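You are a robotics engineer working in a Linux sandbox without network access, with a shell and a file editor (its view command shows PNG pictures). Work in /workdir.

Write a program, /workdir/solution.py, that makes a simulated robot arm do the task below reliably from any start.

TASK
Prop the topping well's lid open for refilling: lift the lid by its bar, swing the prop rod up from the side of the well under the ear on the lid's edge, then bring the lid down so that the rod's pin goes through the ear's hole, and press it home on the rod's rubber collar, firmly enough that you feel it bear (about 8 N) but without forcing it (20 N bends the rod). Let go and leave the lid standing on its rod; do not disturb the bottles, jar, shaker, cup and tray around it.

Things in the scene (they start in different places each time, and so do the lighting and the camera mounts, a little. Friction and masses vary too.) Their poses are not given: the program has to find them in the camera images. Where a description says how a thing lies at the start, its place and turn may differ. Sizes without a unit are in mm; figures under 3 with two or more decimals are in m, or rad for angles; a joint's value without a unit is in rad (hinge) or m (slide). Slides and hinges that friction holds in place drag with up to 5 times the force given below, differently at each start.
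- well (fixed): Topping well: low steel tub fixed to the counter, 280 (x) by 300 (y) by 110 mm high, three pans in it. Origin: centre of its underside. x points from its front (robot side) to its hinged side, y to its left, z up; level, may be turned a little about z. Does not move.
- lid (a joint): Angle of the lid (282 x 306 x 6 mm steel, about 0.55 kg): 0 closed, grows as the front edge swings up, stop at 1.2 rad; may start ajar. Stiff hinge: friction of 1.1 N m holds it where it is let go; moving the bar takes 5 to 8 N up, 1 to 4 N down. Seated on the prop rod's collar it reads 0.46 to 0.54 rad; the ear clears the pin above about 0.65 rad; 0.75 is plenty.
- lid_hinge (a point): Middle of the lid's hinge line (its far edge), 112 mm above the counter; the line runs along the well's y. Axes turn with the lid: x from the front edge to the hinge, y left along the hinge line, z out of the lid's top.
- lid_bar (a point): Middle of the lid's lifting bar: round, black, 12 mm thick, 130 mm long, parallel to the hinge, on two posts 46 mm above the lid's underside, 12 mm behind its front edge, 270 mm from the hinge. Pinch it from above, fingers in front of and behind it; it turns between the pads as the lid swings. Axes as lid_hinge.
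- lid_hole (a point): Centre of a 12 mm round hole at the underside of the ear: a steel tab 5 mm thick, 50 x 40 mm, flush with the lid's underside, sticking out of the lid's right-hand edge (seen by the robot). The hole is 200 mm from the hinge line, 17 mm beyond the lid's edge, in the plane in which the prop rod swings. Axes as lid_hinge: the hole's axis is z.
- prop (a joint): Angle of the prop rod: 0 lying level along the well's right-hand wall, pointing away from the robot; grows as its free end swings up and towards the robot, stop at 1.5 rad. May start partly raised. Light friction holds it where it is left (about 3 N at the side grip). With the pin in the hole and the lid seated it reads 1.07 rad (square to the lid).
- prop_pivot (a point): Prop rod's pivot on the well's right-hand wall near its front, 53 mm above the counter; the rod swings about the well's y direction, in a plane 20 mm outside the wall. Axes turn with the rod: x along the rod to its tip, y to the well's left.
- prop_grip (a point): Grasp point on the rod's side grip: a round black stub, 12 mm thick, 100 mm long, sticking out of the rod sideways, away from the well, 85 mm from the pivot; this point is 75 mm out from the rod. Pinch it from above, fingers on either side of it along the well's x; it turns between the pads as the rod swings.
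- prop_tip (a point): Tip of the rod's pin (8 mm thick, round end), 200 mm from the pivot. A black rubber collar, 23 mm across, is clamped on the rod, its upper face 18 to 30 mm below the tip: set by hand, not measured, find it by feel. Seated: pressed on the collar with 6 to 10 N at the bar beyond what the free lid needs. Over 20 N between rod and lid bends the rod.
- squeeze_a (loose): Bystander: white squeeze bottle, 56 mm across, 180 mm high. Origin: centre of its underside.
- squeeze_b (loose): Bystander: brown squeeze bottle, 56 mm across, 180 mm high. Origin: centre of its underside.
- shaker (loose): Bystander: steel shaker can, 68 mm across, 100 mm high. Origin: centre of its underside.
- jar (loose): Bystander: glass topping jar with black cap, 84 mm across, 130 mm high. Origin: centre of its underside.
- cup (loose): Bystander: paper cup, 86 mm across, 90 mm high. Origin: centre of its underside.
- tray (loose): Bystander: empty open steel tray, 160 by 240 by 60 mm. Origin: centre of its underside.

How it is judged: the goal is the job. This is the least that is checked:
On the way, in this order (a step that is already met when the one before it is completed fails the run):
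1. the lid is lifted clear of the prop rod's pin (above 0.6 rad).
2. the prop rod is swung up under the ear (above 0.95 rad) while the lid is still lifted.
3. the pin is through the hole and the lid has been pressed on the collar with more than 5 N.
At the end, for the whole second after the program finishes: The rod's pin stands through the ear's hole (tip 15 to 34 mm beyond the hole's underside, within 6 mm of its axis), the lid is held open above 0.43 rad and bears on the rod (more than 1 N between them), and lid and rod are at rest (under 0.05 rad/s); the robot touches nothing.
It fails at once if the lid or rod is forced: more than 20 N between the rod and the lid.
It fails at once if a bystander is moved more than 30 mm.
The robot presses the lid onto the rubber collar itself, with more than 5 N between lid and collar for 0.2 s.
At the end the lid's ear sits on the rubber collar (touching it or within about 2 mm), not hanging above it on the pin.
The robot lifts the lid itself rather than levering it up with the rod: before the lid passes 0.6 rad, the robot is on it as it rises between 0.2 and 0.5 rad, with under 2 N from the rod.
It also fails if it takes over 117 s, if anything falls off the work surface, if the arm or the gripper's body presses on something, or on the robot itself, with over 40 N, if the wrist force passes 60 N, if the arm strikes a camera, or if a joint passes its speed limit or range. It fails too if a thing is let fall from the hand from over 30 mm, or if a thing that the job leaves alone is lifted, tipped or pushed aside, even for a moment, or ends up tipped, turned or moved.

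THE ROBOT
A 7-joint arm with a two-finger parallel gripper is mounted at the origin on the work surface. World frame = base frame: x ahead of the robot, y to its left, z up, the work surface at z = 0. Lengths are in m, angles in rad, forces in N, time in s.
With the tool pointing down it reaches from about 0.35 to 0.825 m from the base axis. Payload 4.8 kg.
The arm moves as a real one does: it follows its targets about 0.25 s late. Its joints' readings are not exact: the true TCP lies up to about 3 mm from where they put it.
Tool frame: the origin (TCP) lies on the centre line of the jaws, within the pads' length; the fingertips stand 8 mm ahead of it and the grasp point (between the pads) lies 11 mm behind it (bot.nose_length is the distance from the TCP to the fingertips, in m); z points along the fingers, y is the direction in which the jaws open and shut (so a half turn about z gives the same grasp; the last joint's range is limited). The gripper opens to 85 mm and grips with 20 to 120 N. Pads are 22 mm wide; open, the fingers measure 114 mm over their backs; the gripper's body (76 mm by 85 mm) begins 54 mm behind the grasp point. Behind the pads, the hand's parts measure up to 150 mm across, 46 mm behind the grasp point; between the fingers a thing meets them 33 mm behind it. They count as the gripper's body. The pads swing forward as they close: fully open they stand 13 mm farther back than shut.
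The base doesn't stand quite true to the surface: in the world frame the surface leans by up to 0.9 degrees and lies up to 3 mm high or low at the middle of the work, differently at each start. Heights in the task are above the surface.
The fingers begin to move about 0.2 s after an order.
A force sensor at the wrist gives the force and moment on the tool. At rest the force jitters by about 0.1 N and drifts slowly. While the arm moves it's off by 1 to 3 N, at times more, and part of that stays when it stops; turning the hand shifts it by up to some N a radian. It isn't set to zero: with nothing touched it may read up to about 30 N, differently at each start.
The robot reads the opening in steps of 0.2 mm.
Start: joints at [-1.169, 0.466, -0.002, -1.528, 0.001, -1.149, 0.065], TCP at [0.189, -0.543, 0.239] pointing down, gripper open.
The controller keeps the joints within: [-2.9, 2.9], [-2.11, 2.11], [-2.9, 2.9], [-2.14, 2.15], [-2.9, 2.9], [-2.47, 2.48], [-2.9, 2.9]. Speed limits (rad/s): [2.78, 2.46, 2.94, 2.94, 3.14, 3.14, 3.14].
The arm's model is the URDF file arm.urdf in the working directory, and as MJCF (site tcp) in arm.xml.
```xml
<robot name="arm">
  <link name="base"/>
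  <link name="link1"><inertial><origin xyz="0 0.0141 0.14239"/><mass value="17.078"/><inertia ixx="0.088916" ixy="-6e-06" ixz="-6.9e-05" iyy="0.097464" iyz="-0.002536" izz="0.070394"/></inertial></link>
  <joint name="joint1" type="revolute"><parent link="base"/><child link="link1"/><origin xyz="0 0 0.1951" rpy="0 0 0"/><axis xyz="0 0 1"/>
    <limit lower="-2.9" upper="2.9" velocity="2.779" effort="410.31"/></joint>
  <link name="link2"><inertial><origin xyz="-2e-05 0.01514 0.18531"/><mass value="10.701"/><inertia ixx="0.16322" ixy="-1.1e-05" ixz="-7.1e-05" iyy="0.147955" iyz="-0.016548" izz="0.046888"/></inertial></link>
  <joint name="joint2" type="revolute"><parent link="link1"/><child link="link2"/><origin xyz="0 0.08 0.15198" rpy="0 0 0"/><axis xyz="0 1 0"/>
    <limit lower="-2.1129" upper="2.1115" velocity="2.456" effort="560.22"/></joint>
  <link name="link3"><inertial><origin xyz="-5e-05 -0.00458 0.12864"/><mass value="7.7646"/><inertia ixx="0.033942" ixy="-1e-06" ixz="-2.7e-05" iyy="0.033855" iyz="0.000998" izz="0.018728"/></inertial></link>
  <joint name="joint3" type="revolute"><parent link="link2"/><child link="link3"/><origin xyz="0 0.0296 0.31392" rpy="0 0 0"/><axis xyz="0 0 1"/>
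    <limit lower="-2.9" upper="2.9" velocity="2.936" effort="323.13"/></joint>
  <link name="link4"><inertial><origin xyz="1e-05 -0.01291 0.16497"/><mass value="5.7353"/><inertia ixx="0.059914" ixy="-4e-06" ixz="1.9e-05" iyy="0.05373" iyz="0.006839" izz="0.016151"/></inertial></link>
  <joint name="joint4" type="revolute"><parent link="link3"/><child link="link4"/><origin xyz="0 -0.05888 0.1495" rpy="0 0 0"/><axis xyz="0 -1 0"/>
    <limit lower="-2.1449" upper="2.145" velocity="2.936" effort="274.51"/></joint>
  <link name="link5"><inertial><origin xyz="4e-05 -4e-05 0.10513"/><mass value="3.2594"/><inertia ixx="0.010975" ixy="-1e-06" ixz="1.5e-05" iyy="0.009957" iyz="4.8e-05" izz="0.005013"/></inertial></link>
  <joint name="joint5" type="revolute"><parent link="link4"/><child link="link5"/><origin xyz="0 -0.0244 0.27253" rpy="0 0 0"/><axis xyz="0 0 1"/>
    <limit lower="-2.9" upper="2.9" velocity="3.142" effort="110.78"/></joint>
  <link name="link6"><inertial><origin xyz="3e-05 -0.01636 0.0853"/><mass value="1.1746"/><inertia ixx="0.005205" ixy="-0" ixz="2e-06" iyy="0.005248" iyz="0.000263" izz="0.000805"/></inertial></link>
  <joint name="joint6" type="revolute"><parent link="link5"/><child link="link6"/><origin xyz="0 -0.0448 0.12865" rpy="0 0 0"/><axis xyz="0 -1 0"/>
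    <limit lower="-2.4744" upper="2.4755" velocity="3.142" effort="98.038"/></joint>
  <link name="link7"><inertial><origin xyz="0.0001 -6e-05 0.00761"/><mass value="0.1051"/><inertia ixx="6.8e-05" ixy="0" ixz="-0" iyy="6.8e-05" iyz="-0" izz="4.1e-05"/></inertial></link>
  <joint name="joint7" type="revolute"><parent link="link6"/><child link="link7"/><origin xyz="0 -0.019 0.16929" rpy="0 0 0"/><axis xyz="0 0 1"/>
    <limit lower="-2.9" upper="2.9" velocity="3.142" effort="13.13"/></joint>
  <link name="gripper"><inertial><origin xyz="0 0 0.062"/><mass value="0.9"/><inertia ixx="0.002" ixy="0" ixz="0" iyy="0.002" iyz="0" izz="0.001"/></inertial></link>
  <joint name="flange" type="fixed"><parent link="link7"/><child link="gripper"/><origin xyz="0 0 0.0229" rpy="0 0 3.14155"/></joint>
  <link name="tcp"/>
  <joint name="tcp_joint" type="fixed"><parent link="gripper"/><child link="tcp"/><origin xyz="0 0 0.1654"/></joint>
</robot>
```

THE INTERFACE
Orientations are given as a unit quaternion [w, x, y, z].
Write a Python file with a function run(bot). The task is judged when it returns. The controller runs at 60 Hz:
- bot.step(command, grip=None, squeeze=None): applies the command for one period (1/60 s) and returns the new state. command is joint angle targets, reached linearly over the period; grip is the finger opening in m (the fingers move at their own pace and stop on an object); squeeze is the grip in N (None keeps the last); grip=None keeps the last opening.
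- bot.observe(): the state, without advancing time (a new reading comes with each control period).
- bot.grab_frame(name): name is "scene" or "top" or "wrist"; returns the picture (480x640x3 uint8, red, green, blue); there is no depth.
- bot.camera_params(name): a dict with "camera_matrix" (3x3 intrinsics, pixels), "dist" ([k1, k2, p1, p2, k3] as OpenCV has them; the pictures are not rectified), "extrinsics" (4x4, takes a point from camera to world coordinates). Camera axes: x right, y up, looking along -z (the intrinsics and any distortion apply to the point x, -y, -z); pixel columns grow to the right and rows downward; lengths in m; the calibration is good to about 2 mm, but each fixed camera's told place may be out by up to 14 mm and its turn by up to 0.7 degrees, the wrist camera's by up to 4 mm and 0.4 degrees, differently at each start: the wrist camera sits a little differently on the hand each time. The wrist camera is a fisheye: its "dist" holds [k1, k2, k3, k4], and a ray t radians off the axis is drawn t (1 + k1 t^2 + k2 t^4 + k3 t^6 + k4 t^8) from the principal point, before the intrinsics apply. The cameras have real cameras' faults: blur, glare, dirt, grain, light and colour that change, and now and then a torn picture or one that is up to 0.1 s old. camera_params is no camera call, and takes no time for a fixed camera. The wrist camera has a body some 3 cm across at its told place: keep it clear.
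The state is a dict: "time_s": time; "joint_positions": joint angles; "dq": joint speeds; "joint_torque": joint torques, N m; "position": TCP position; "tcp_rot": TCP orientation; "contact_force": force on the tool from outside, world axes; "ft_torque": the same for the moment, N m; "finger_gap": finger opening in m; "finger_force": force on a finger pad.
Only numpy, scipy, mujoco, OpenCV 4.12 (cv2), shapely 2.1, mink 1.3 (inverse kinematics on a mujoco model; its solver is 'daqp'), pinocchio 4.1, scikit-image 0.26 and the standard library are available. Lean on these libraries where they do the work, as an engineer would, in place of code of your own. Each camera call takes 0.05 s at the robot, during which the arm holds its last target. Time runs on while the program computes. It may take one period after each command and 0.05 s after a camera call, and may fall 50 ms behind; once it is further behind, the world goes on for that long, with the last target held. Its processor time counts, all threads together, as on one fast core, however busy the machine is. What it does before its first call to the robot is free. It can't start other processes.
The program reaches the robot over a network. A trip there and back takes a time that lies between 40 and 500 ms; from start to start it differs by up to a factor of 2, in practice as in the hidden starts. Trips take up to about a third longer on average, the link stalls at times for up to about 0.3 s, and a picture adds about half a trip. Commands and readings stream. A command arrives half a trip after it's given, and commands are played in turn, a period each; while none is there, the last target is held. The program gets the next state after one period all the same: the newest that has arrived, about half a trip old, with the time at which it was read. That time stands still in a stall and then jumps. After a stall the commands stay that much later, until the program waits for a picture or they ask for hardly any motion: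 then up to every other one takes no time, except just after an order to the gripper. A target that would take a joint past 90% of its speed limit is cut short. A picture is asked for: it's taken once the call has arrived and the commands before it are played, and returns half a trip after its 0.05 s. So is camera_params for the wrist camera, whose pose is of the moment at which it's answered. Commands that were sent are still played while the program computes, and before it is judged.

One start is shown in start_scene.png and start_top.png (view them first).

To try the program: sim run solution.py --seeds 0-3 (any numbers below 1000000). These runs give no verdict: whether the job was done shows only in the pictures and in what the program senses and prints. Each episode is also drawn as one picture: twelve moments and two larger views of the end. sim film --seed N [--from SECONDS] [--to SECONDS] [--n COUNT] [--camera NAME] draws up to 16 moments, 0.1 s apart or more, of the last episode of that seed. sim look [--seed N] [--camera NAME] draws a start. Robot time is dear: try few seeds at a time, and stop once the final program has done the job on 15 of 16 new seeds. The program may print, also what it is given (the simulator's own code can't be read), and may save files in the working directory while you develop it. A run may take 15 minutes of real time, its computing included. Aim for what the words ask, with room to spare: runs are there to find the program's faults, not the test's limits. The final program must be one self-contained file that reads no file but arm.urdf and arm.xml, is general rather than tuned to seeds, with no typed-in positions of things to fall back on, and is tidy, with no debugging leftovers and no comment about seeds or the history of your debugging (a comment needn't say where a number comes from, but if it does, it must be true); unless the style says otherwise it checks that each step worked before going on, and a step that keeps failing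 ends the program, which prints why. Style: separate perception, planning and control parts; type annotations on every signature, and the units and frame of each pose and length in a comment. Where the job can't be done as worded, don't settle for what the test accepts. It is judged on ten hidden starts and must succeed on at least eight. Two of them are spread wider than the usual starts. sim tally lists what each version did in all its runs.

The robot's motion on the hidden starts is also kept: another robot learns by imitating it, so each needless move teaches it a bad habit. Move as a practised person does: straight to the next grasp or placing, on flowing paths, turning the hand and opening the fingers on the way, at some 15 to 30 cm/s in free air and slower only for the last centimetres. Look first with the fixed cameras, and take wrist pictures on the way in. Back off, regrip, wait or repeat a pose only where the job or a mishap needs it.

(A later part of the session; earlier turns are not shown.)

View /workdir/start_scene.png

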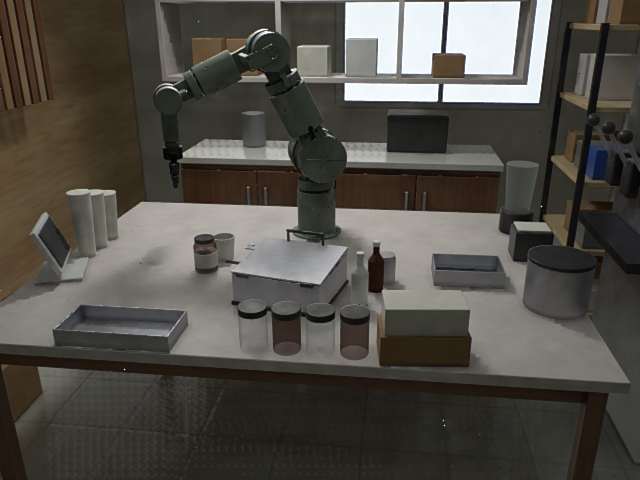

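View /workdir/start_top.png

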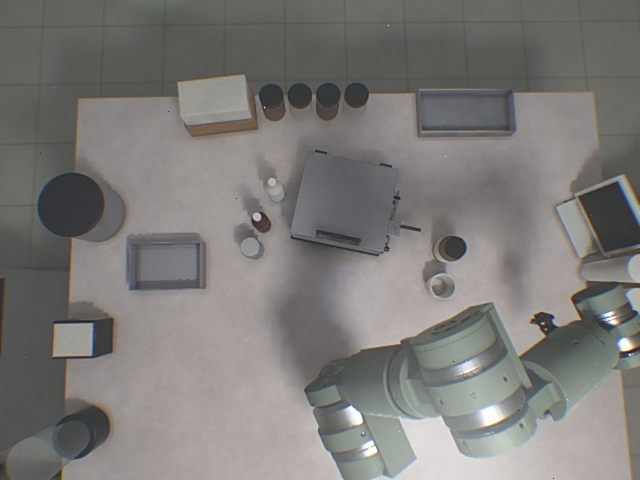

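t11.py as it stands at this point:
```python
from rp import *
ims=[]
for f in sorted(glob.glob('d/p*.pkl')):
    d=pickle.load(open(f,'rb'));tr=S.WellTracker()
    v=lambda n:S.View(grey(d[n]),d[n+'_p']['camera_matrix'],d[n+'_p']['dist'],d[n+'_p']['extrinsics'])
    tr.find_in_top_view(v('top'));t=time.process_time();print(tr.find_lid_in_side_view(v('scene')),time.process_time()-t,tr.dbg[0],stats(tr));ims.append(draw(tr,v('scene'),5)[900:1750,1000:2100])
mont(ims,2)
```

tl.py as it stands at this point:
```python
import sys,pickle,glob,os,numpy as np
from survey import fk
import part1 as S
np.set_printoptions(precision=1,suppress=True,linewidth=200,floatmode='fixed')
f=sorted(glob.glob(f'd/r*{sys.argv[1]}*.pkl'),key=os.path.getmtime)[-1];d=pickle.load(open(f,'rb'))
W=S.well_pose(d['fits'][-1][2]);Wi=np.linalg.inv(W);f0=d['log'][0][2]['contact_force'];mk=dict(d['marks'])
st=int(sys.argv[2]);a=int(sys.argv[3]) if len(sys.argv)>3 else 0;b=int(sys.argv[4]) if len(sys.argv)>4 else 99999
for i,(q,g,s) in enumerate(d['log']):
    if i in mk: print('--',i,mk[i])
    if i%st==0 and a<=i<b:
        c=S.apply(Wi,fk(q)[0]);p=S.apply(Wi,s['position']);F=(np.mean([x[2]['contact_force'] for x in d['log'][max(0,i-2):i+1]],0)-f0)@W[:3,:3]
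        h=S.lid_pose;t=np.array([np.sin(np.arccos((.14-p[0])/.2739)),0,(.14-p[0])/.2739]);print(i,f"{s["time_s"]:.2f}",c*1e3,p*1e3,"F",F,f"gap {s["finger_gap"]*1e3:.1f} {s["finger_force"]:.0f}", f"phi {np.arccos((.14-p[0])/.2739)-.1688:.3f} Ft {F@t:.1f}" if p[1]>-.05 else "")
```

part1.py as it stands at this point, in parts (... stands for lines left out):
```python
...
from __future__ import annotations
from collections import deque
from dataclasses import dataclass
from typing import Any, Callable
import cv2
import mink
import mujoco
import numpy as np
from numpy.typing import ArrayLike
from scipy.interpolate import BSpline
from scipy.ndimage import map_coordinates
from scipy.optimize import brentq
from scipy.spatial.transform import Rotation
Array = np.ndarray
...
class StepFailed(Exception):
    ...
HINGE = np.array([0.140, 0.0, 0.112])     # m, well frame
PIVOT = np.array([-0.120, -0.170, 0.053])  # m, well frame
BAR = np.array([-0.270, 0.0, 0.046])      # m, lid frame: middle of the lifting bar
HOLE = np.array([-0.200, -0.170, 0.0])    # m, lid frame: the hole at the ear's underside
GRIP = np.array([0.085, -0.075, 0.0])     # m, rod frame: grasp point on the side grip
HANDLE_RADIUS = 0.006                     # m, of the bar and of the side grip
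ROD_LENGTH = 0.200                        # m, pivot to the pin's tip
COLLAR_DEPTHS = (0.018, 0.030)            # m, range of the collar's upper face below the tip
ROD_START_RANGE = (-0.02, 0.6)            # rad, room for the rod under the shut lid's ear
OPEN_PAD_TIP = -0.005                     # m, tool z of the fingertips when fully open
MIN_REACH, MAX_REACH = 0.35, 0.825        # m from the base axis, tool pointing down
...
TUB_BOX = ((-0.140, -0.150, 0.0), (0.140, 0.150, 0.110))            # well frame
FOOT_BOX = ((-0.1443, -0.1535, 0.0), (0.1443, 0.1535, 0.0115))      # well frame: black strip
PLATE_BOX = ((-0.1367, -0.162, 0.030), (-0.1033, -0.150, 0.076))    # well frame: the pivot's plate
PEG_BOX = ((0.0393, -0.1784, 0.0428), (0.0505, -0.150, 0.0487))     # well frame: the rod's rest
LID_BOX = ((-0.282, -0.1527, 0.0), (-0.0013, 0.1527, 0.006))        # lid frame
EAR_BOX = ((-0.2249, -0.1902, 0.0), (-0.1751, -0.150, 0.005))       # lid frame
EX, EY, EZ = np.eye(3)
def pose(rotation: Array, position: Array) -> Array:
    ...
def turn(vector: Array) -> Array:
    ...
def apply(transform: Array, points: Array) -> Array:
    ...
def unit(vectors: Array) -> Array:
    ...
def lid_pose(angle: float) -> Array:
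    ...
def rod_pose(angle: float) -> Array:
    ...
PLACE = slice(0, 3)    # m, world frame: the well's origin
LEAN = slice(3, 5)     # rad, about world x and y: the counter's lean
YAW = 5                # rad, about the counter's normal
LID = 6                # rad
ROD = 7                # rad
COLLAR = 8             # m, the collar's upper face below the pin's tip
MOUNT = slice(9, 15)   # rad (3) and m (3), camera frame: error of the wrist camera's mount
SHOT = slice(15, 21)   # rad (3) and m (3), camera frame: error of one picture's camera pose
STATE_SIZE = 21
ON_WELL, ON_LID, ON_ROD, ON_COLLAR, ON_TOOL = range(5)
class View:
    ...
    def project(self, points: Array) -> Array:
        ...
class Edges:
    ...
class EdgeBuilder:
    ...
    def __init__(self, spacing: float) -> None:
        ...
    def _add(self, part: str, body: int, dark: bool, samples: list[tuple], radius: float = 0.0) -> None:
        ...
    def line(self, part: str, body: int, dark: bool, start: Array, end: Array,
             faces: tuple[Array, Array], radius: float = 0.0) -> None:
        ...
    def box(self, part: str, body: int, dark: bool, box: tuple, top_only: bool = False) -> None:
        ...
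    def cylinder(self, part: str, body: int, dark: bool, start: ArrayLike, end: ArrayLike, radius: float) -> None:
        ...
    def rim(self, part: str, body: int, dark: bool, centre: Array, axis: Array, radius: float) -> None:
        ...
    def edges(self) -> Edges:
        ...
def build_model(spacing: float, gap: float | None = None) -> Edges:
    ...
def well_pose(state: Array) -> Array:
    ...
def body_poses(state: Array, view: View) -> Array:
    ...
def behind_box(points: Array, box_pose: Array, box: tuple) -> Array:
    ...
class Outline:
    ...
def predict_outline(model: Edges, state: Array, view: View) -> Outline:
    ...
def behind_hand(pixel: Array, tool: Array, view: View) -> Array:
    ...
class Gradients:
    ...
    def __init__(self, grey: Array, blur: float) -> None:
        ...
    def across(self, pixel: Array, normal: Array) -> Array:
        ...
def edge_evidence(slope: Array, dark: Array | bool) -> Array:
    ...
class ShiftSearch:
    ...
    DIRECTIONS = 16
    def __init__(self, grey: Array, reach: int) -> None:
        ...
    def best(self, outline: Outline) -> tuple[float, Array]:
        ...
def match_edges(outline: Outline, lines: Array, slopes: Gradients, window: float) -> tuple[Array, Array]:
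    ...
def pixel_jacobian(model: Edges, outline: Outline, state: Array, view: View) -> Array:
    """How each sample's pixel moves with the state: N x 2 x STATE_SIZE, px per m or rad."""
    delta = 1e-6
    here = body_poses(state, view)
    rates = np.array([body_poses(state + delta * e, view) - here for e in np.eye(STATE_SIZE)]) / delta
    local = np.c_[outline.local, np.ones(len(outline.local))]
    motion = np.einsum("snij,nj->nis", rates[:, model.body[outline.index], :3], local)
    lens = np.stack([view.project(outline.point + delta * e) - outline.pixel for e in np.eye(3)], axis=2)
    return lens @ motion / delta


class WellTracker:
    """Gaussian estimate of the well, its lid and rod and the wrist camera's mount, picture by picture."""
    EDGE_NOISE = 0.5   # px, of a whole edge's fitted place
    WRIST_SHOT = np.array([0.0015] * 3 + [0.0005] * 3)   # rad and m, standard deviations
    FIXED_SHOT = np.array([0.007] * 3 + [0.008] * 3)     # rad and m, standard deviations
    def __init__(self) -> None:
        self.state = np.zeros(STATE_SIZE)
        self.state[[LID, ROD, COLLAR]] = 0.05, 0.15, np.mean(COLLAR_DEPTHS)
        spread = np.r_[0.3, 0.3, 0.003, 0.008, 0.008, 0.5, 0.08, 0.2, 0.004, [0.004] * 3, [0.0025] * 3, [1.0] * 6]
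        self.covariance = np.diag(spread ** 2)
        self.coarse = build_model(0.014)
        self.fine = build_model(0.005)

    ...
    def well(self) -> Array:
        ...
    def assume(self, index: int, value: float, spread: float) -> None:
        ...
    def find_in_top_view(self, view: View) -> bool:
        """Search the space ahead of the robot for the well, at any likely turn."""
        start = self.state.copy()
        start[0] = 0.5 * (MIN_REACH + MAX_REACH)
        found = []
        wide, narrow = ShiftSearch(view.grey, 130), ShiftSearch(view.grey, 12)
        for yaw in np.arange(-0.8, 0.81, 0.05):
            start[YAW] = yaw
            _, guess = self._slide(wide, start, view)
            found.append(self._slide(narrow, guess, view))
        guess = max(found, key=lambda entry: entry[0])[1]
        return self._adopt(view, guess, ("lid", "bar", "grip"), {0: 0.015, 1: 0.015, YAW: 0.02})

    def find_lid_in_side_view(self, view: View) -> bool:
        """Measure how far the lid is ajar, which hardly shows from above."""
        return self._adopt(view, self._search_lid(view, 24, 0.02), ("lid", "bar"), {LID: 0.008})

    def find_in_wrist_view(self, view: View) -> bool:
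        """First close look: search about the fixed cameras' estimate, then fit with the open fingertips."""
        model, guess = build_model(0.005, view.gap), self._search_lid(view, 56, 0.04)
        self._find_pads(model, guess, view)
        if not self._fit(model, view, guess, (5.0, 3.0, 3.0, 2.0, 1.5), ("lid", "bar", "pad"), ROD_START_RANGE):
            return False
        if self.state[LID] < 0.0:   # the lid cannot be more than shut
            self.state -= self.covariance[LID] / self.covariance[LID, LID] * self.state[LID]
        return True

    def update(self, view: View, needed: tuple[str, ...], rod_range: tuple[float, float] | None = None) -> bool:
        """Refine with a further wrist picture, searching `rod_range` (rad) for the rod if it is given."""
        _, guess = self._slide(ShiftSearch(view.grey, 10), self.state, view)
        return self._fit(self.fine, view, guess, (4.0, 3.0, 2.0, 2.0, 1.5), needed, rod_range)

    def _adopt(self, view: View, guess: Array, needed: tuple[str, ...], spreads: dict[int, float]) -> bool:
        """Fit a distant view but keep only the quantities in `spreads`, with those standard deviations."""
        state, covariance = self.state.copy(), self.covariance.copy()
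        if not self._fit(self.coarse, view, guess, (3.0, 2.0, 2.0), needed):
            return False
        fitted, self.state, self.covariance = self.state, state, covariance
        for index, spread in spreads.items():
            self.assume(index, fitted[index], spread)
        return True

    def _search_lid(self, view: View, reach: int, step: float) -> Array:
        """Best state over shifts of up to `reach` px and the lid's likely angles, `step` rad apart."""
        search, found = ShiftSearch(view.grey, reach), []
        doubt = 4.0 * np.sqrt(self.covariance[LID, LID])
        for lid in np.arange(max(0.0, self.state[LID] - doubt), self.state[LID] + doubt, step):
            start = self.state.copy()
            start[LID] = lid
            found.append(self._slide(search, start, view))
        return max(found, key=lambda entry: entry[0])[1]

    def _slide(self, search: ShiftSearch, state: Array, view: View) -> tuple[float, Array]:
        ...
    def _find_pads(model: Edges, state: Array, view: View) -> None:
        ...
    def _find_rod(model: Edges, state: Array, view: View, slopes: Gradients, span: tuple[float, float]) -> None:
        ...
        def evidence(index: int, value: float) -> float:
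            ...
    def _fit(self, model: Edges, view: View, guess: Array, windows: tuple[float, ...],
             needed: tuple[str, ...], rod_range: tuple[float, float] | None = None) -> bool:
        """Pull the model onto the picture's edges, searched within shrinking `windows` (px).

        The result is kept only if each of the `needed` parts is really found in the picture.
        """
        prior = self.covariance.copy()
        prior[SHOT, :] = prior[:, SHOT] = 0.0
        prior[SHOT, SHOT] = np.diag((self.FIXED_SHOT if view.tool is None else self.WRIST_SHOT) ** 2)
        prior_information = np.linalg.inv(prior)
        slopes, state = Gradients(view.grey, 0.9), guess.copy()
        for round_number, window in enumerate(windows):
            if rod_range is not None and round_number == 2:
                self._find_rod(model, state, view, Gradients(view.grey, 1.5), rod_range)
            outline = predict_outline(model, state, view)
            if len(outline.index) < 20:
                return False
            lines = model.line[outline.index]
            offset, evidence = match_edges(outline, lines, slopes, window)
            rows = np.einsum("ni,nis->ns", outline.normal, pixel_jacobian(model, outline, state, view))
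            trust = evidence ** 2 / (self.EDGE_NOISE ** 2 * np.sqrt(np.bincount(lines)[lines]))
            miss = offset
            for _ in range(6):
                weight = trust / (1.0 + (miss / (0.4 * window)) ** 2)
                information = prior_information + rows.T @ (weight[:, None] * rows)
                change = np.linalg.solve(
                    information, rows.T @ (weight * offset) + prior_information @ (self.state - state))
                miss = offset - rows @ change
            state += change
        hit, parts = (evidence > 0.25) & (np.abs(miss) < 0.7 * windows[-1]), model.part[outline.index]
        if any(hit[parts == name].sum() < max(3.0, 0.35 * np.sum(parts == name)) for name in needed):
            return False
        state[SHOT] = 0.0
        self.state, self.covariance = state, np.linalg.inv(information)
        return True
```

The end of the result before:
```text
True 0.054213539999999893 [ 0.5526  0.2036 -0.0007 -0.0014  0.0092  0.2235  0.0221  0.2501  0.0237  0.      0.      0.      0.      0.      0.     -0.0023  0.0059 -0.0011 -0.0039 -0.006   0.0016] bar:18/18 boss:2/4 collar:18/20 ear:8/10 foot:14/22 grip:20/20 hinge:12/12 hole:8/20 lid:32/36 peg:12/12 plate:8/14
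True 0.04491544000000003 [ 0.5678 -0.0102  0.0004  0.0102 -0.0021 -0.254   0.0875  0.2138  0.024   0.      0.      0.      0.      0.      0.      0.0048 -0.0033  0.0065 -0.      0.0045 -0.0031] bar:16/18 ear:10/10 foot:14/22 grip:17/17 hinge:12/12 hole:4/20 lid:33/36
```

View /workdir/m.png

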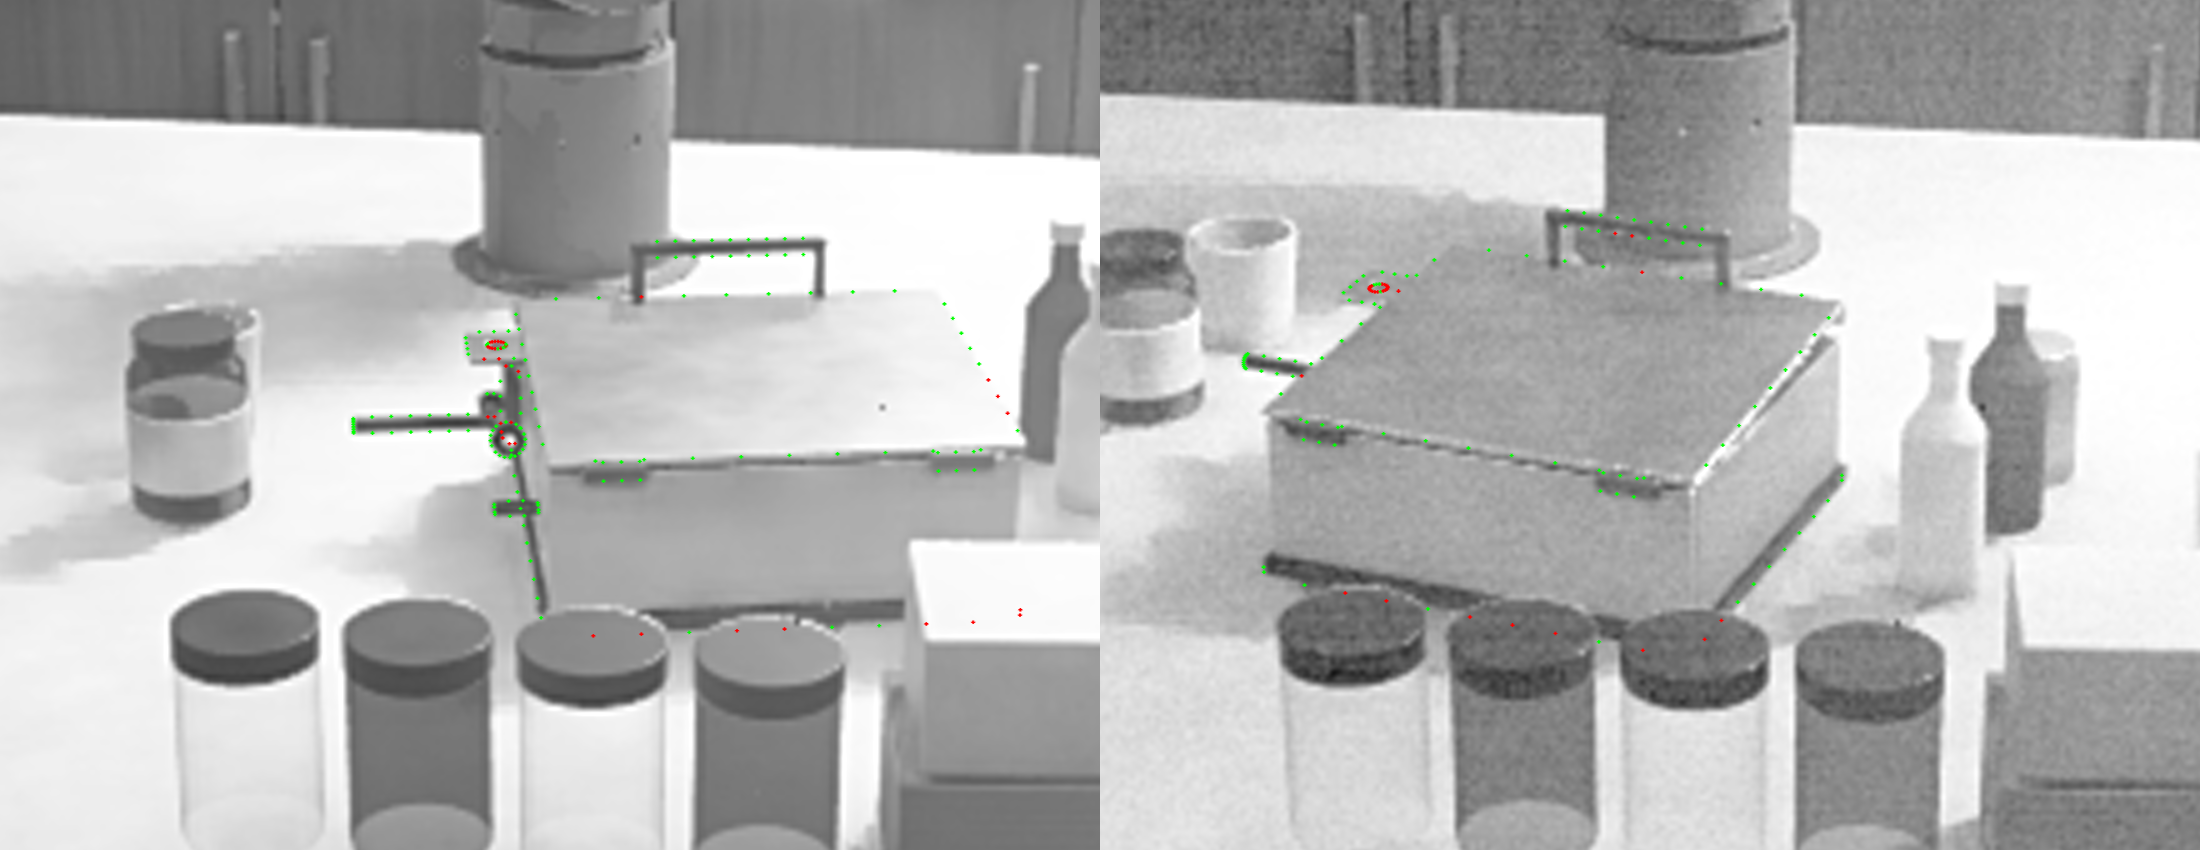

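```bash
cd /workdir; python - <<'E'
s=open('part1.py').read()
a=s.index('        return self._adopt(view, guess, ("lid", "bar", "grip")');b=s.index('    def find_in_wrist_view')
s=s[:a]+'''        state, covariance = self.state.copy(), self.covariance.copy()
        if not self._fit(self.coarse, view, guess, (3.0, 2.0, 2.0), ("lid", "bar", "grip")):
            return False
        # From so far above, only the well's place and turn are worth keeping.
        fitted, self.state, self.covariance = self.state, state, covariance
        for index, spread in ((0, 0.013), (1, 0.013), (YAW, 0.02)):
            self.assume(index, fitted[index], spread)
        return True

    def find_lid_in_side_view(self, view: View) -> bool:
        """Measure how far the lid is ajar, which hardly shows from above."""
        found = self._fit(self.coarse, view, self._search_lid(view, 24, 0.02), (3.0, 2.0, 2.0), ("lid", "bar"))
        self._forget_rod()
        return found

'''+s[b:]
a=s.index('    def _adopt');b=s.index('    def _search_lid')
s=s[:a]+'''    def _forget_rod(self) -> None:
        self.assume(ROD, 0.15, 0.2)
        self.assume(COLLAR, float(np.mean(COLLAR_DEPTHS)), 0.004)

'''+s[b:]
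a=s.index("        self.state[[LID, ROD, COLLAR]]");b=s.index("        self.coarse =")
s=s[:a]+'''        spread = np.ones(STATE_SIZE)
        spread[PLACE], spread[LEAN], spread[MOUNT] = (0.3, 0.3, 0.003), 0.008, [0.004] * 3 + [0.0025] * 3
        self.covariance = np.diag(spread ** 2)
        self.assume(LID, 0.05, 0.08)
        self._forget_rod()
'''+s[b:]
s=s.replace("    EDGE_NOISE = 0.5   # px, of a whole edge's fitted place\n","    WRIST_NOISE, FIXED_NOISE = 0.5, 0.9                  # px, of an edge's fitted place\n")
s=s.replace('''        prior = self.covariance.copy()
''','''        noise, shot = (self.FIXED_NOISE, self.FIXED_SHOT) if view.tool is None else (self.WRIST_NOISE, self.WRIST_SHOT)
        prior = self.covariance.copy()
''').replace("np.diag((self.FIXED_SHOT if view.tool is None else self.WRIST_SHOT) ** 2)","np.diag(shot ** 2)").replace("self.EDGE_NOISE ** 2","noise ** 2")
s=s.replace("np.arange(max(0.0, self.state[LID] - doubt), self.state[LID] + doubt, step)","np.arange(max(0.0, self.state[LID] - doubt), max(step, self.state[LID] + doubt), step)")
open('part1.py','w').write(s)
E
python t11.py; cat part1.py part2.py devwrap.py > dev.py; sim run dev.py --seeds 2-3;  python tl.py 334565 12 300 | awk '!/gap 44.0/'; python tl.py 340008 12 300 1100| awk '!/gap 44.0/'
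```

```text
True 0.0506112900000002 [ 0.5457  0.204  -0.0006 -0.001   0.004   0.223   0.0304  0.2549  0.0238  0.      0.      0.      0.      0.      0.     -0.0047  0.0065 -0.0013 -0.0043 -0.005   0.0011] bar:18/18 boss:2/4 collar:17/20 ear:8/10 foot:13/22 grip:20/20 hinge:11/12 hole:8/20 lid:32/36 peg:12/12 plate:7/14
True 0.043765810000000016 [ 0.575  -0.0071  0.0005  0.0046 -0.0005 -0.2487  0.0822  0.1912  0.024   0.      0.      0.      0.      0.      0.      0.0062 -0.0023  0.003   0.0008  0.0043 -0.002 ] bar:16/18 ear:10/10 foot:14/22 grip:17/17 hinge:12/12 hole:3/20 lid:26/36
seed 2: ran (34.06 s, 0.35 s of it while the program computed)
  peaks (forces smoothed over 0.04 s; joint_speed as a share of its limit): {'wrist_N': 26.7, 'joint_speed': 0.29}
  printed:
    True 0.01819465919295155
    0.1583 [ 0.5649 -0.0507 -0.0041  0.0061  0.0026 -0.2073  0.0148  0.0254  0.0283  0.0001 -0.0016 -0.002   0.0004 -0.0031 -0.001 ]
    0.7313880525919826
    [ 0.5657 -0.0511 -0.0043  0.0048  0.0008 -0.2063  0.7314  0.0204  0.028   0.0002 -0.0028 -0.0025  0.0002 -0.0031 -0.001 ]
    felt 1.0690610161235687 [ 0.5655 -0.051  -0.0038  0.0069  0.0016 -0.206   0.7387  1.0728  0.0281  0.0007 -0.0029 -0.0024  0.0002 -0.0032 -0.001 ]
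    seat 0.4755835653618576 0.47720028298613826 1.5623949198552012 7.434684890346206
    7.434684890346206
    log 340008_19027
seed 3: ran (39.99 s, 0.36 s of it while the program computed)
  peaks (forces smoothed over 0.04 s; joint_speed as a share of its limit): {'wrist_N': 39.62, 'joint_speed': 0.28}
  printed:
    True -0.0038926261513849694
    0.29999999999999993 [ 0.5696  0.0223 -0.0029  0.0003 -0.0066  0.0376  0.      0.1647  0.0258 -0.0003  0.0024  0.0014  0.0002 -0.0005  0.0019]
    0.7489801587965609
    [ 0.5703  0.0218 -0.0031  0.0001 -0.0089  0.0374  0.749   0.1804  0.0263 -0.0012  0.0017  0.0014  0.0001 -0.0004  0.0019]
    felt 1.0695823363209718 [ 0.5702  0.0217 -0.0023  0.0026 -0.0088  0.0378  0.7596  1.0736  0.0265 -0.0011  0.0019  0.0014  0.0001 -0.0004  0.0019]
    seat 0.4796212913276999 0.4853047962346541 2.6388076461581313 9.594863256564892
    9.594863256564892
    log 334565_19032
seed 2 drawn, picture: /workdir/pics/film_14_2.png
seed 3 drawn, picture: /workdir/pics/film_14_3.png
2 run
-- 245 pinch
312 7.09 [-130.2    0.9  149.7] [-129.8    1.2  150.3] F [ 0.0 -0.3  0.1] gap 38.0 0 phi 0.004 Ft 0.1
324 7.28 [-130.2    0.9  149.7] [-130.8    1.1  149.4] F [-14.4   0.5   3.4] gap 10.9 29 phi -0.018 Ft 1.2
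-- 330 held
336 7.49 [-130.0    0.9  151.5] [-131.1    1.1  149.2] F [0.2 0.6 1.3] gap 10.9 29 phi -0.025 Ft 1.3
348 7.67 [-124.8    0.8  160.1] [-131.1    1.1  149.2] F [0.4 0.6 1.3] gap 10.9 29 phi -0.025 Ft 1.4
360 7.87 [-122.3   -1.0  173.3] [-131.1    1.1  149.2] F [0.2 0.6 1.4] gap 10.9 29 phi -0.025 Ft 1.4
372 8.09 [-117.9   -1.6  190.9] [-130.9    1.2  150.5] F [ 2.8 -0.3 -7.2] gap 10.9 28 phi -0.020 Ft -6.8
384 8.28 [-112.3   -1.6  208.5] [-128.9    1.3  160.4] F [-13.5  -6.3  -4.6] gap 10.9 28 phi 0.023 Ft -7.1
396 8.47 [-105.7   -1.6  225.6] [-125.8    1.3  173.8] F [-12.9  -7.6  -3.7] gap 10.9 28 phi 0.075 Ft -6.7
408 8.63 [-98.0  -1.6 242.3] [-121.8    1.1  187.9] F [-14.3   0.1  -3.4] gap 10.9 28 phi 0.130 Ft -7.5
420 8.84 [-89.6  -1.6 256.6] [-115.4    1.1  206.0] F [-13.0   0.2  -3.2] gap 10.9 28 phi 0.201 Ft -7.7
432 9.06 [-80.0  -1.6 270.3] [-107.5    1.1  224.7] F [-8.4  0.8 -4.3] gap 10.9 27 phi 0.274 Ft -7.5
444 9.28 [-69.1  -1.6 285.0] [-98.2   1.1 242.6] F [-5.0 -0.4 -6.1] gap 10.9 27 phi 0.347 Ft -7.8
456 9.48 [-57.3  -1.5 298.9] [-87.4   0.8 260.4] F [-3.3 15.1 -6.7] gap 10.9 26 phi 0.423 Ft -7.4
468 9.68 [-44.6  -1.5 311.9] [-76.6   0.8 275.7] F [  5.2  13.0 -13.1] gap 10.9 26 phi 0.490 Ft -7.2
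480 9.85 [-32.6  -1.4 322.6] [-66.8   0.8 287.9] F [  9.2  12.9 -17.3] gap 10.9 25 phi 0.546 Ft -7.0
492 10.07 [-26.4  -1.3 327.6] [-53.4   0.9 302.8] F [ 15.3  12.9 -26.1] gap 10.9 24 phi 0.618 Ft -7.6
504 10.22 [-25.2  -0.6 328.0] [-44.3   0.9 311.7] F [ 18.5  11.4 -31.3] gap 10.9 24 phi 0.664 Ft -7.3
-- 513 open
516 10.49 [-26.7   1.7 324.3] [-29.8   0.9 324.3] F [ 15.8  10.4 -31.8] gap 10.9 24 phi 0.733 Ft -7.3
528 10.69 [-26.7   1.7 324.3] [-25.1   1.0 327.9] F [ 15.4   7.8 -31.3] gap 10.9 24 phi 0.755 Ft -6.6
540 10.89 [-26.7   1.7 324.3] [-24.0   1.1 328.7] F [ 12.0   5.4 -24.4] gap 10.9 25 phi 0.760 Ft -5.0
552 11.05 [-26.7   1.7 324.7] [-24.0   1.0 328.8] F [-0.2 -0.2  0.1] gap 26.8 0 phi 0.760 Ft -0.1
-- 745 pinch
816 16.02 [ -36.4 -244.7   60.1] [ -36.3 -245.0   60.5] F [-0.1 -0.3 -0.1] gap 40.5 0 
828 16.18 [ -36.4 -244.7   60.1] [ -36.3 -245.0   60.5] F [ 0.1 -0.3 -0.0] gap 16.9 0 
-- 837 held
840 16.40 [ -36.4 -244.7   60.4] [ -35.7 -245.0   60.5] F [1.8 0.6 4.9] gap 11.1 26 
852 16.62 [ -37.7 -245.4   65.4] [ -35.7 -245.0   60.5] F [1.9 0.6 4.8] gap 11.1 26 
864 16.77 [ -40.8 -248.0   73.0] [ -35.7 -245.0   60.5] F [1.9 0.6 4.8] gap 11.1 26 
876 17.00 [ -44.8 -247.9   84.5] [ -35.8 -245.0   60.6] F [ 8.5 -3.1  2.8] gap 11.1 26 
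888 17.23 [ -50.4 -247.9   95.8] [ -36.5 -244.9   63.4] F [ 18.4  -8.3 -11.1] gap 11.1 25 
900 17.41 [ -57.4 -247.8  106.3] [ -38.5 -245.1   71.6] F [ 17.4  -3.3 -10.4] gap 11.1 25 
912 17.62 [ -65.7 -247.7  115.6] [ -43.1 -245.1   84.0] F [15.2 -1.0 -9.1] gap 11.1 24 
924 17.74 [ -74.4 -247.5  123.2] [ -46.4 -245.1   90.6] F [15.4 -0.8 -8.0] gap 11.1 24 
936 17.99 [ -79.6 -247.3  126.9] [ -55.1 -245.2  103.7] F [13.8 -0.6 -7.6] gap 11.1 23 
948 18.21 [ -80.6 -247.3  127.5] [ -64.2 -245.2  113.7] F [13.1 -1.8 -7.6] gap 11.1 23 
960 18.41 [ -80.6 -247.3  127.5] [ -72.2 -245.2  120.6] F [  9.4  -2.3 -10.2] gap 11.1 22 
972 18.61 [ -80.6 -247.3  127.5] [ -76.7 -245.2  123.7] F [  9.4  -3.1 -11.8] gap 11.1 22 
984 18.82 [ -81.1 -247.3  127.8] [ -77.7 -245.2  124.3] F [10.9 -2.8 -9.1] gap 11.1 22 
996 19.02 [ -81.5 -247.3  128.1] [ -77.9 -245.2  124.4] F [11.7 -3.1 -7.9] gap 11.1 22 
1008 19.23 [ -81.7 -247.3  128.2] [ -78.0 -245.2  124.5] F [11.7 -3.1 -7.8] gap 11.1 22 
1020 19.38 [ -81.7 -247.3  128.2] [ -78.4 -245.2  124.7] F [11.5 -3.1 -7.6] gap 11.1 22 
-- 1029 open
1032 19.60 [ -79.1 -244.7  125.0] [ -78.8 -245.2  125.0] F [11.2 -3.1 -8.6] gap 11.1 22 
1044 19.81 [ -79.1 -244.7  125.0] [ -78.9 -245.2  125.1] F [11.4 -3.1 -8.0] gap 11.1 22 
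1056 19.94 [ -79.1 -244.7  125.0] [ -78.9 -245.2  125.1] F [11.5 -3.0 -7.9] gap 11.1 22 
1068 20.21 [ -79.1 -244.7  125.4] [ -79.7 -244.9  124.8] F [-0.1 -0.3 -0.2] gap 26.9 0 
-- 1248 pinch
1308 24.69 [-24.1   0.0 328.3] [-24.0   0.1 328.8] F [ 0.0 -0.3 -0.0] gap 41.5 0 phi 0.760 Ft 0.0
1320 24.90 [-24.1  -0.0 328.3] [-24.0   0.2 328.7] F [-0.2 -0.2 -0.1] gap 17.1 0 phi 0.760 Ft -0.2
-- 1326 held
1332 25.10 [-24.8   0.0 331.0] [-24.0   0.3 328.7] F [-0.1 -0.1  0.0] gap 17.1 0 phi 0.760 Ft -0.1
1344 25.28 [-29.6   0.0 326.6] [-24.0   0.3 328.7] F [-0.1 -0.1 -0.1] gap 17.1 0 phi 0.760 Ft -0.1
1356 25.43 [-38.2   0.0 318.5] [-24.0   0.3 328.6] F [-0.1 -0.1  0.1] gap 17.1 0 phi 0.760 Ft -0.0
1368 25.70 [-46.9   0.1 309.5] [-26.8   0.3 325.0] F [ 1.0 -0.4  1.2] gap 17.1 1 phi 0.747 Ft 1.6
1380 25.90 [-51.6   0.1 304.5] [-32.1   0.3 321.7] F [ 14.5  -2.5 -14.9] gap 17.1 7 phi 0.723 Ft 2.0
1392 26.10 [-53.2   0.1 302.7] [-41.1   0.3 314.2] F [ 6.8 -0.6 -6.0] gap 17.1 3 phi 0.680 Ft 1.2
1404 26.28 [-53.7   0.1 302.0] [-47.9   0.3 308.2] F [ 3.5 -0.9 -0.6] gap 17.1 2 phi 0.646 Ft 2.1
1416 26.46 [-54.1   0.1 301.6] [-51.1   0.3 305.0] F [ 1.9 -0.3  1.4] gap 17.1 1 phi 0.630 Ft 2.3
1428 26.68 [-54.5   0.1 301.1] [-52.9   0.3 302.7] F [1.6 0.0 1.4] gap 17.1 1 phi 0.621 Ft 2.1
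1440 26.88 [-54.9   0.1 300.7] [-53.6   0.3 301.9] F [ 1.5 -0.0  1.5] gap 17.1 1 phi 0.617 Ft 2.1
1452 27.07 [-55.3   0.1 300.2] [-54.0   0.3 301.5] F [ 1.9 -0.1  1.1] gap 17.1 1 phi 0.615 Ft 2.1
1464 27.29 [-55.7   0.1 299.8] [-54.5   0.1 301.0] F [2.2 2.2 0.6] gap 17.1 1 phi 0.612 Ft 2.0
1476 27.48 [-56.1   0.1 299.3] [-54.9   0.1 300.6] F [2.0 2.0 0.6] gap 17.1 1 phi 0.610 Ft 1.8
1488 27.67 [-56.4   0.1 298.9] [-55.3   0.0 300.3] F [1.9 1.5 0.9] gap 17.1 1 phi 0.608 Ft 2.0
1500 27.89 [-56.8   0.1 298.4] [-55.7  -0.0 299.8] F [1.7 0.6 1.2] gap 17.1 1 phi 0.606 Ft 2.0
1512 28.06 [-57.2   0.1 298.0] [-56.0  -0.1 299.4] F [1.7 0.3 1.2] gap 17.1 1 phi 0.604 Ft 2.1
1524 28.30 [-57.6   0.1 297.5] [-56.5  -0.1 298.9] F [1.4 0.1 1.5] gap 17.1 1 phi 0.602 Ft 2.0
1536 28.46 [-58.0   0.1 297.1] [-56.8  -0.1 298.5] F [1.6 0.4 1.4] gap 17.1 1 phi 0.600 Ft 2.1
1548 28.69 [-58.4   0.1 296.6] [-57.2  -0.1 298.0] F [1.5 0.2 1.5] gap 17.1 1 phi 0.598 Ft 2.1
1560 28.90 [-58.7   0.1 296.2] [-57.6  -0.2 297.5] F [1.7 0.4 1.4] gap 17.1 1 phi 0.596 Ft 2.2
1572 29.10 [-59.1   0.1 295.7] [-58.0  -0.1 297.0] F [ 1.9 -1.5  1.2] gap 17.1 1 phi 0.594 Ft 2.2
1584 29.30 [-60.7   0.1 293.8] [-58.4   0.1 296.6] F [ 1.9 -1.8  1.2] gap 17.1 1 phi 0.592 Ft 2.2
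1596 29.44 [-65.7   0.1 287.5] [-58.7   0.1 296.3] F [ 1.7 -1.1  1.5] gap 17.1 1 phi 0.590 Ft 2.2
1608 29.68 [-72.4   0.1 278.5] [-59.1   0.1 295.7] F [1.9 0.1 1.4] gap 17.1 1 phi 0.588 Ft 2.3
1620 29.89 [-75.2   0.2 274.6] [-61.1  -0.1 292.8] F [ 2.2 -0.2  1.6] gap 17.1 1 phi 0.577 Ft 2.7
1632 30.10 [-76.1   0.2 273.2] [-66.7  -0.2 285.9] F [ 1.7 -0.3  1.4] gap 17.1 1 phi 0.547 Ft 2.2
1644 30.27 [-76.5   0.2 272.6] [-72.0   0.0 279.7] F [ 1.0 -0.8  1.6] gap 17.1 1 phi 0.517 Ft 1.9
1656 30.48 [-76.7   0.2 272.3] [-74.7   0.0 275.5] F [ 1.6 -0.6  1.2] gap 17.1 1 phi 0.501 Ft 1.9
1668 30.65 [-77.0   0.2 272.0] [-75.8  -0.0 273.6] F [ 1.4 -0.2  1.5] gap 17.1 1 phi 0.495 Ft 2.1
1680 30.83 [-77.2   0.2 271.6] [-76.3  -0.0 272.8] F [1.5 0.1 1.5] gap 17.1 1 phi 0.492 Ft 2.1
1692 31.07 [-77.4   0.2 271.3] [-76.7  -0.0 272.3] F [ 1.5 -0.1  1.6] gap 17.1 1 phi 0.489 Ft 2.2
1704 31.25 [-77.6   0.2 271.0] [-77.0  -0.0 272.0] F [ 1.4 -0.1  1.5] gap 17.1 1 phi 0.488 Ft 2.0
1716 31.44 [-77.9   0.2 270.6] [-77.2  -0.0 271.7] F [ 1.7 -0.2  1.4] gap 17.1 1 phi 0.487 Ft 2.1
1728 31.69 [-78.1   0.2 270.3] [-77.5  -0.0 271.2] F [ 1.4 -0.0  1.6] gap 17.1 1 phi 0.485 Ft 2.1
1740 31.90 [-78.3   0.2 269.9] [-77.7  -0.0 270.8] F [ 1.5 -0.1  1.4] gap 17.1 1 phi 0.483 Ft 2.0
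1752 32.09 [-78.6   0.2 269.6] [-78.0  -0.0 270.5] F [ 1.4 -0.1  1.4] gap 17.1 1 phi 0.482 Ft 1.9
1764 32.27 [-78.8   0.2 269.3] [-78.2  -0.0 270.2] F [ 1.5 -0.2  1.4] gap 17.1 1 phi 0.480 Ft 2.0
1776 32.48 [-79.0   0.2 268.9] [-78.4  -0.0 269.9] F [ 1.4 -0.2  1.4] gap 17.1 1 phi 0.479 Ft 2.0
1788 32.67 [-79.2   0.2 268.6] [-78.6  -0.0 269.5] F [ 1.4 -0.3  1.5] gap 17.1 1 phi 0.478 Ft 2.0
1800 32.88 [-79.5   0.2 268.2] [-78.8  -0.0 269.2] F [ 1.3 -0.2  1.3] gap 17.1 1 phi 0.476 Ft 1.8
1812 33.08 [-79.7   0.2 267.9] [-79.1  -0.0 268.8] F [ 1.4 -0.1  1.5] gap 17.1 1 phi 0.475 Ft 2.0
1824 33.30 [-79.9   0.2 267.6] [-79.3  -0.0 268.5] F [ 1.6 -0.0  1.4] gap 17.1 1 phi 0.474 Ft 2.1
1836 33.45 [-80.1   0.2 267.2] [-79.5  -0.0 268.2] F [ 1.4 -0.2  1.3] gap 17.1 1 phi 0.473 Ft 1.9
1848 33.69 [-80.4   0.2 266.9] [-79.8  -0.0 267.8] F [1.4 0.1 1.3] gap 17.1 1 phi 0.471 Ft 1.9
1860 33.87 [-80.6   0.2 266.5] [-80.0  -0.0 267.5] F [1.3 0.0 1.4] gap 17.1 1 phi 0.470 Ft 1.9
1872 34.08 [-80.8   0.2 266.2] [-80.2  -0.0 267.2] F [ 1.5 -0.2  1.4] gap 17.1 1 phi 0.468 Ft 2.0
1884 34.29 [-81.0   0.2 265.8] [-80.4  -0.0 266.8] F [ 1.5 -0.2  1.3] gap 17.1 1 phi 0.467 Ft 1.9
1896 34.49 [-81.2   0.2 265.5] [-80.5  -0.0 266.5] F [ 1.9 -0.1  1.9] gap 17.1 1 phi 0.466 Ft 2.7
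1908 34.65 [-81.4   0.2 265.2] [-80.6   0.0 266.3] F [ 3.1 -0.4  2.6] gap 17.1 2 phi 0.466 Ft 3.9
1920 34.88 [-81.4   0.2 265.2] [-80.7   0.2 266.0] F [ 4.9 -1.3  4.7] gap 17.1 2 phi 0.465 Ft 6.6
1932 35.09 [-81.4   0.2 265.2] [-80.7   0.2 265.7] F [ 5.8 -0.3  5.9] gap 17.1 3 phi 0.465 Ft 8.2
1944 35.24 [-81.5   0.2 265.2] [-80.7   0.2 265.7] F [ 6.1 -0.3  6.5] gap 17.1 3 phi 0.465 Ft 8.9
1956 35.46 [-81.5   0.2 265.0] [-80.7   0.2 265.6] F [ 6.0 -0.1  6.6] gap 17.1 3 phi 0.465 Ft 8.8
1968 35.67 [-81.6   0.2 265.0] [-80.7   0.2 265.6] F [ 5.9 -0.1  6.8] gap 17.1 3 phi 0.465 Ft 9.0
1980 35.84 [-81.6   0.2 264.9] [-80.7   0.2 265.6] F [ 5.6 -0.2  6.1] gap 17.1 3 phi 0.465 Ft 8.3
1992 36.10 [-81.7   0.2 264.8] [-80.7   0.2 265.6] F [ 4.9 -0.4  5.3] gap 17.1 2 phi 0.465 Ft 7.2
2004 36.24 [-81.9   0.2 264.5] [-80.7   0.2 265.6] F [ 4.7 -0.2  4.8] gap 17.1 2 phi 0.465 Ft 6.6
2016 36.42 [-81.9   0.2 264.5] [-80.8   0.2 265.3] F [8.1 0.0 8.2] gap 17.1 4 phi 0.464 Ft 11.5
-- 2027 open
2028 36.65 [-82.4   0.0 261.5] [-80.8   0.2 265.1] F [ 8.5 -0.1  8.7] gap 17.1 4 phi 0.464 Ft 12.0
2040 36.89 [-82.4   0.0 261.5] [-80.8   0.2 265.0] F [8.7 0.0 9.8] gap 17.1 4 phi 0.464 Ft 13.0
2052 36.95 [-82.4   0.0 261.5] [-80.8   0.2 265.0] F [8.8 0.1 9.6] gap 17.1 4 phi 0.464 Ft 12.9
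2064 37.27 [-82.4  -0.0 262.2] [-81.7   0.2 264.4] F [-0.1  0.0  0.0] gap 29.0 0 phi 0.459 Ft -0.0
-- 232 pinch
300 6.32 [-129.8    0.5  153.8] [-130.1    1.0  154.1] F [-10.9   3.8   3.4] gap 10.9 29 phi -0.002 Ft 1.5
-- 304 held
312 6.51 [-129.0    0.6  157.6] [-130.2    1.0  153.6] F [-1.2  6.6  1.1] gap 10.9 29 phi -0.004 Ft 0.9
324 6.72 [-123.1   -0.9  166.2] [-130.2    1.0  153.6] F [-1.2  6.6  1.0] gap 10.9 29 phi -0.004 Ft 0.8
336 6.88 [-119.7   -2.3  180.8] [-130.2    1.0  153.6] F [-1.1  6.5  1.0] gap 10.9 29 phi -0.004 Ft 0.8
348 7.12 [-114.5   -3.1  198.7] [-129.5    1.1  158.0] F [ 7.7 -0.6 -9.0] gap 10.9 28 phi 0.010 Ft -7.5
360 7.28 [-108.2   -3.9  216.3] [-127.7    1.0  166.9] F [ 5.7 -4.3 -9.1] gap 10.9 28 phi 0.044 Ft -7.7
372 7.52 [-101.1   -4.1  233.3] [-121.6    0.7  189.2] F [-12.7  12.4  -4.4] gap 10.9 28 phi 0.133 Ft -8.0
384 7.72 [-93.0  -4.2 249.9] [-114.9    0.6  208.3] F [-12.6  10.8  -3.8] gap 10.9 28 phi 0.206 Ft -8.2
396 7.92 [-84.5  -4.5 262.3] [-107.8    0.6  225.0] F [-12.7   8.8  -3.8] gap 10.9 28 phi 0.271 Ft -8.9
408 8.12 [-74.3  -4.6 277.5] [-99.9   0.5 240.8] F [-11.4  11.3  -2.7] gap 10.9 27 phi 0.335 Ft -7.9
420 8.30 [-63.1  -4.7 292.0] [-91.3   0.5 255.7] F [-8.8  9.6 -5.2] gap 10.9 27 phi 0.397 Ft -9.2
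432 8.50 [-50.9  -4.8 305.6] [-80.4   0.5 272.0] F [-1.5  7.4 -8.6] gap 10.9 26 phi 0.467 Ft -7.8
444 8.72 [-38.1  -5.0 318.2] [-68.0   0.5 288.0] F [  0.2   7.6 -10.6] gap 10.9 26 phi 0.540 Ft -7.9
456 8.92 [-28.2  -5.1 326.9] [-56.3   0.5 301.1] F [  1.5   7.5 -12.4] gap 10.9 25 phi 0.603 Ft -7.8
468 9.12 [-24.8  -5.0 329.6] [-43.7   0.5 313.7] F [  2.2   6.9 -13.7] gap 10.9 25 phi 0.667 Ft -7.5
-- 477 open
480 9.32 [-27.8   1.2 324.9] [-33.4   0.5 322.6] F [ -0.8   7.0 -10.7] gap 10.9 25 phi 0.716 Ft -7.4
492 9.51 [-27.8   1.2 324.9] [-28.7   0.5 326.5] F [-2.9  4.8 -8.3] gap 10.9 26 phi 0.739 Ft -7.4
504 9.62 [-27.8   1.2 324.9] [-28.5   0.5 326.5] F [-6.6  3.3  6.3] gap 10.9 27 phi 0.739 Ft -1.4
-- 705 pinch
768 14.47 [ -35.0 -244.9   46.7] [ -34.7 -245.1   47.2] F [-0.1 -0.4 -0.0] gap 13.2 0 
-- 776 held
780 14.67 [ -35.0 -244.9   47.1] [ -34.4 -245.1   47.3] F [ 0.6 -0.6  4.0] gap 11.1 26 
792 14.86 [ -33.8 -245.4   53.1] [ -34.4 -245.1   47.3] F [ 0.4 -0.7  3.8] gap 11.1 26 
804 15.07 [ -31.9 -247.9   62.9] [ -34.4 -245.1   47.3] F [ 0.5 -0.7  3.9] gap 11.1 26 
816 15.26 [ -40.6 -248.1   72.7] [ -34.8 -245.1   48.0] F [17.4 -3.4 -9.3] gap 11.1 25 
828 15.47 [ -44.5 -248.1   84.8] [ -35.3 -245.0   55.3] F [ 23.2 -10.8  -8.1] gap 11.1 25 
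840 15.68 [ -49.9 -248.2   96.3] [ -37.2 -245.1   67.5] F [11.8 -8.1 -8.8] gap 11.1 24 
852 15.88 [ -57.0 -248.1  106.8] [ -40.9 -245.2   79.3] F [ 8.4 -3.5 -8.9] gap 11.1 24 
864 16.04 [ -65.5 -248.0  116.2] [ -45.2 -245.3   88.9] F [ 8.0 -3.9 -8.6] gap 11.1 23 
876 16.27 [ -74.3 -247.9  123.8] [ -53.0 -245.3  101.6] F [ 7.4 -4.8 -9.0] gap 11.1 23 
888 16.48 [ -79.6 -247.8  127.6] [ -61.1 -245.3  111.3] F [ 5.9 -5.5 -9.2] gap 11.1 22 
900 16.67 [ -80.6 -247.8  128.2] [ -69.4 -245.3  119.0] F [  4.4  -6.5 -12.1] gap 11.1 21 
912 16.79 [ -80.7 -247.9  128.3] [ -73.9 -245.3  122.4] F [  3.1  -8.1 -14.7] gap 11.1 21 
924 17.04 [ -81.2 -247.9  128.6] [ -77.8 -245.3  125.1] F [  3.8  -8.2 -14.3] gap 11.1 21 
936 17.27 [ -81.3 -248.0  128.7] [ -78.3 -245.4  125.3] F [  5.4  -8.0 -11.4] gap 11.1 21 
948 17.46 [ -81.2 -248.0  128.6] [ -78.7 -245.4  125.6] F [  5.8  -7.2 -10.9] gap 11.1 21 
-- 951 open
960 17.67 [ -78.8 -245.1  125.6] [ -79.1 -245.4  125.8] F [  6.0  -6.9 -10.9] gap 11.1 21 
972 17.85 [ -78.8 -245.1  125.6] [ -79.1 -245.4  125.8] F [  6.3  -6.7 -10.5] gap 11.1 21 
984 18.07 [ -78.8 -245.2  128.6] [ -79.2 -245.3  125.8] F [-0.0 -0.6 -0.0] gap 39.4 0 
-- 1160 pinch
-- 1230 held
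-- 1729 open
```

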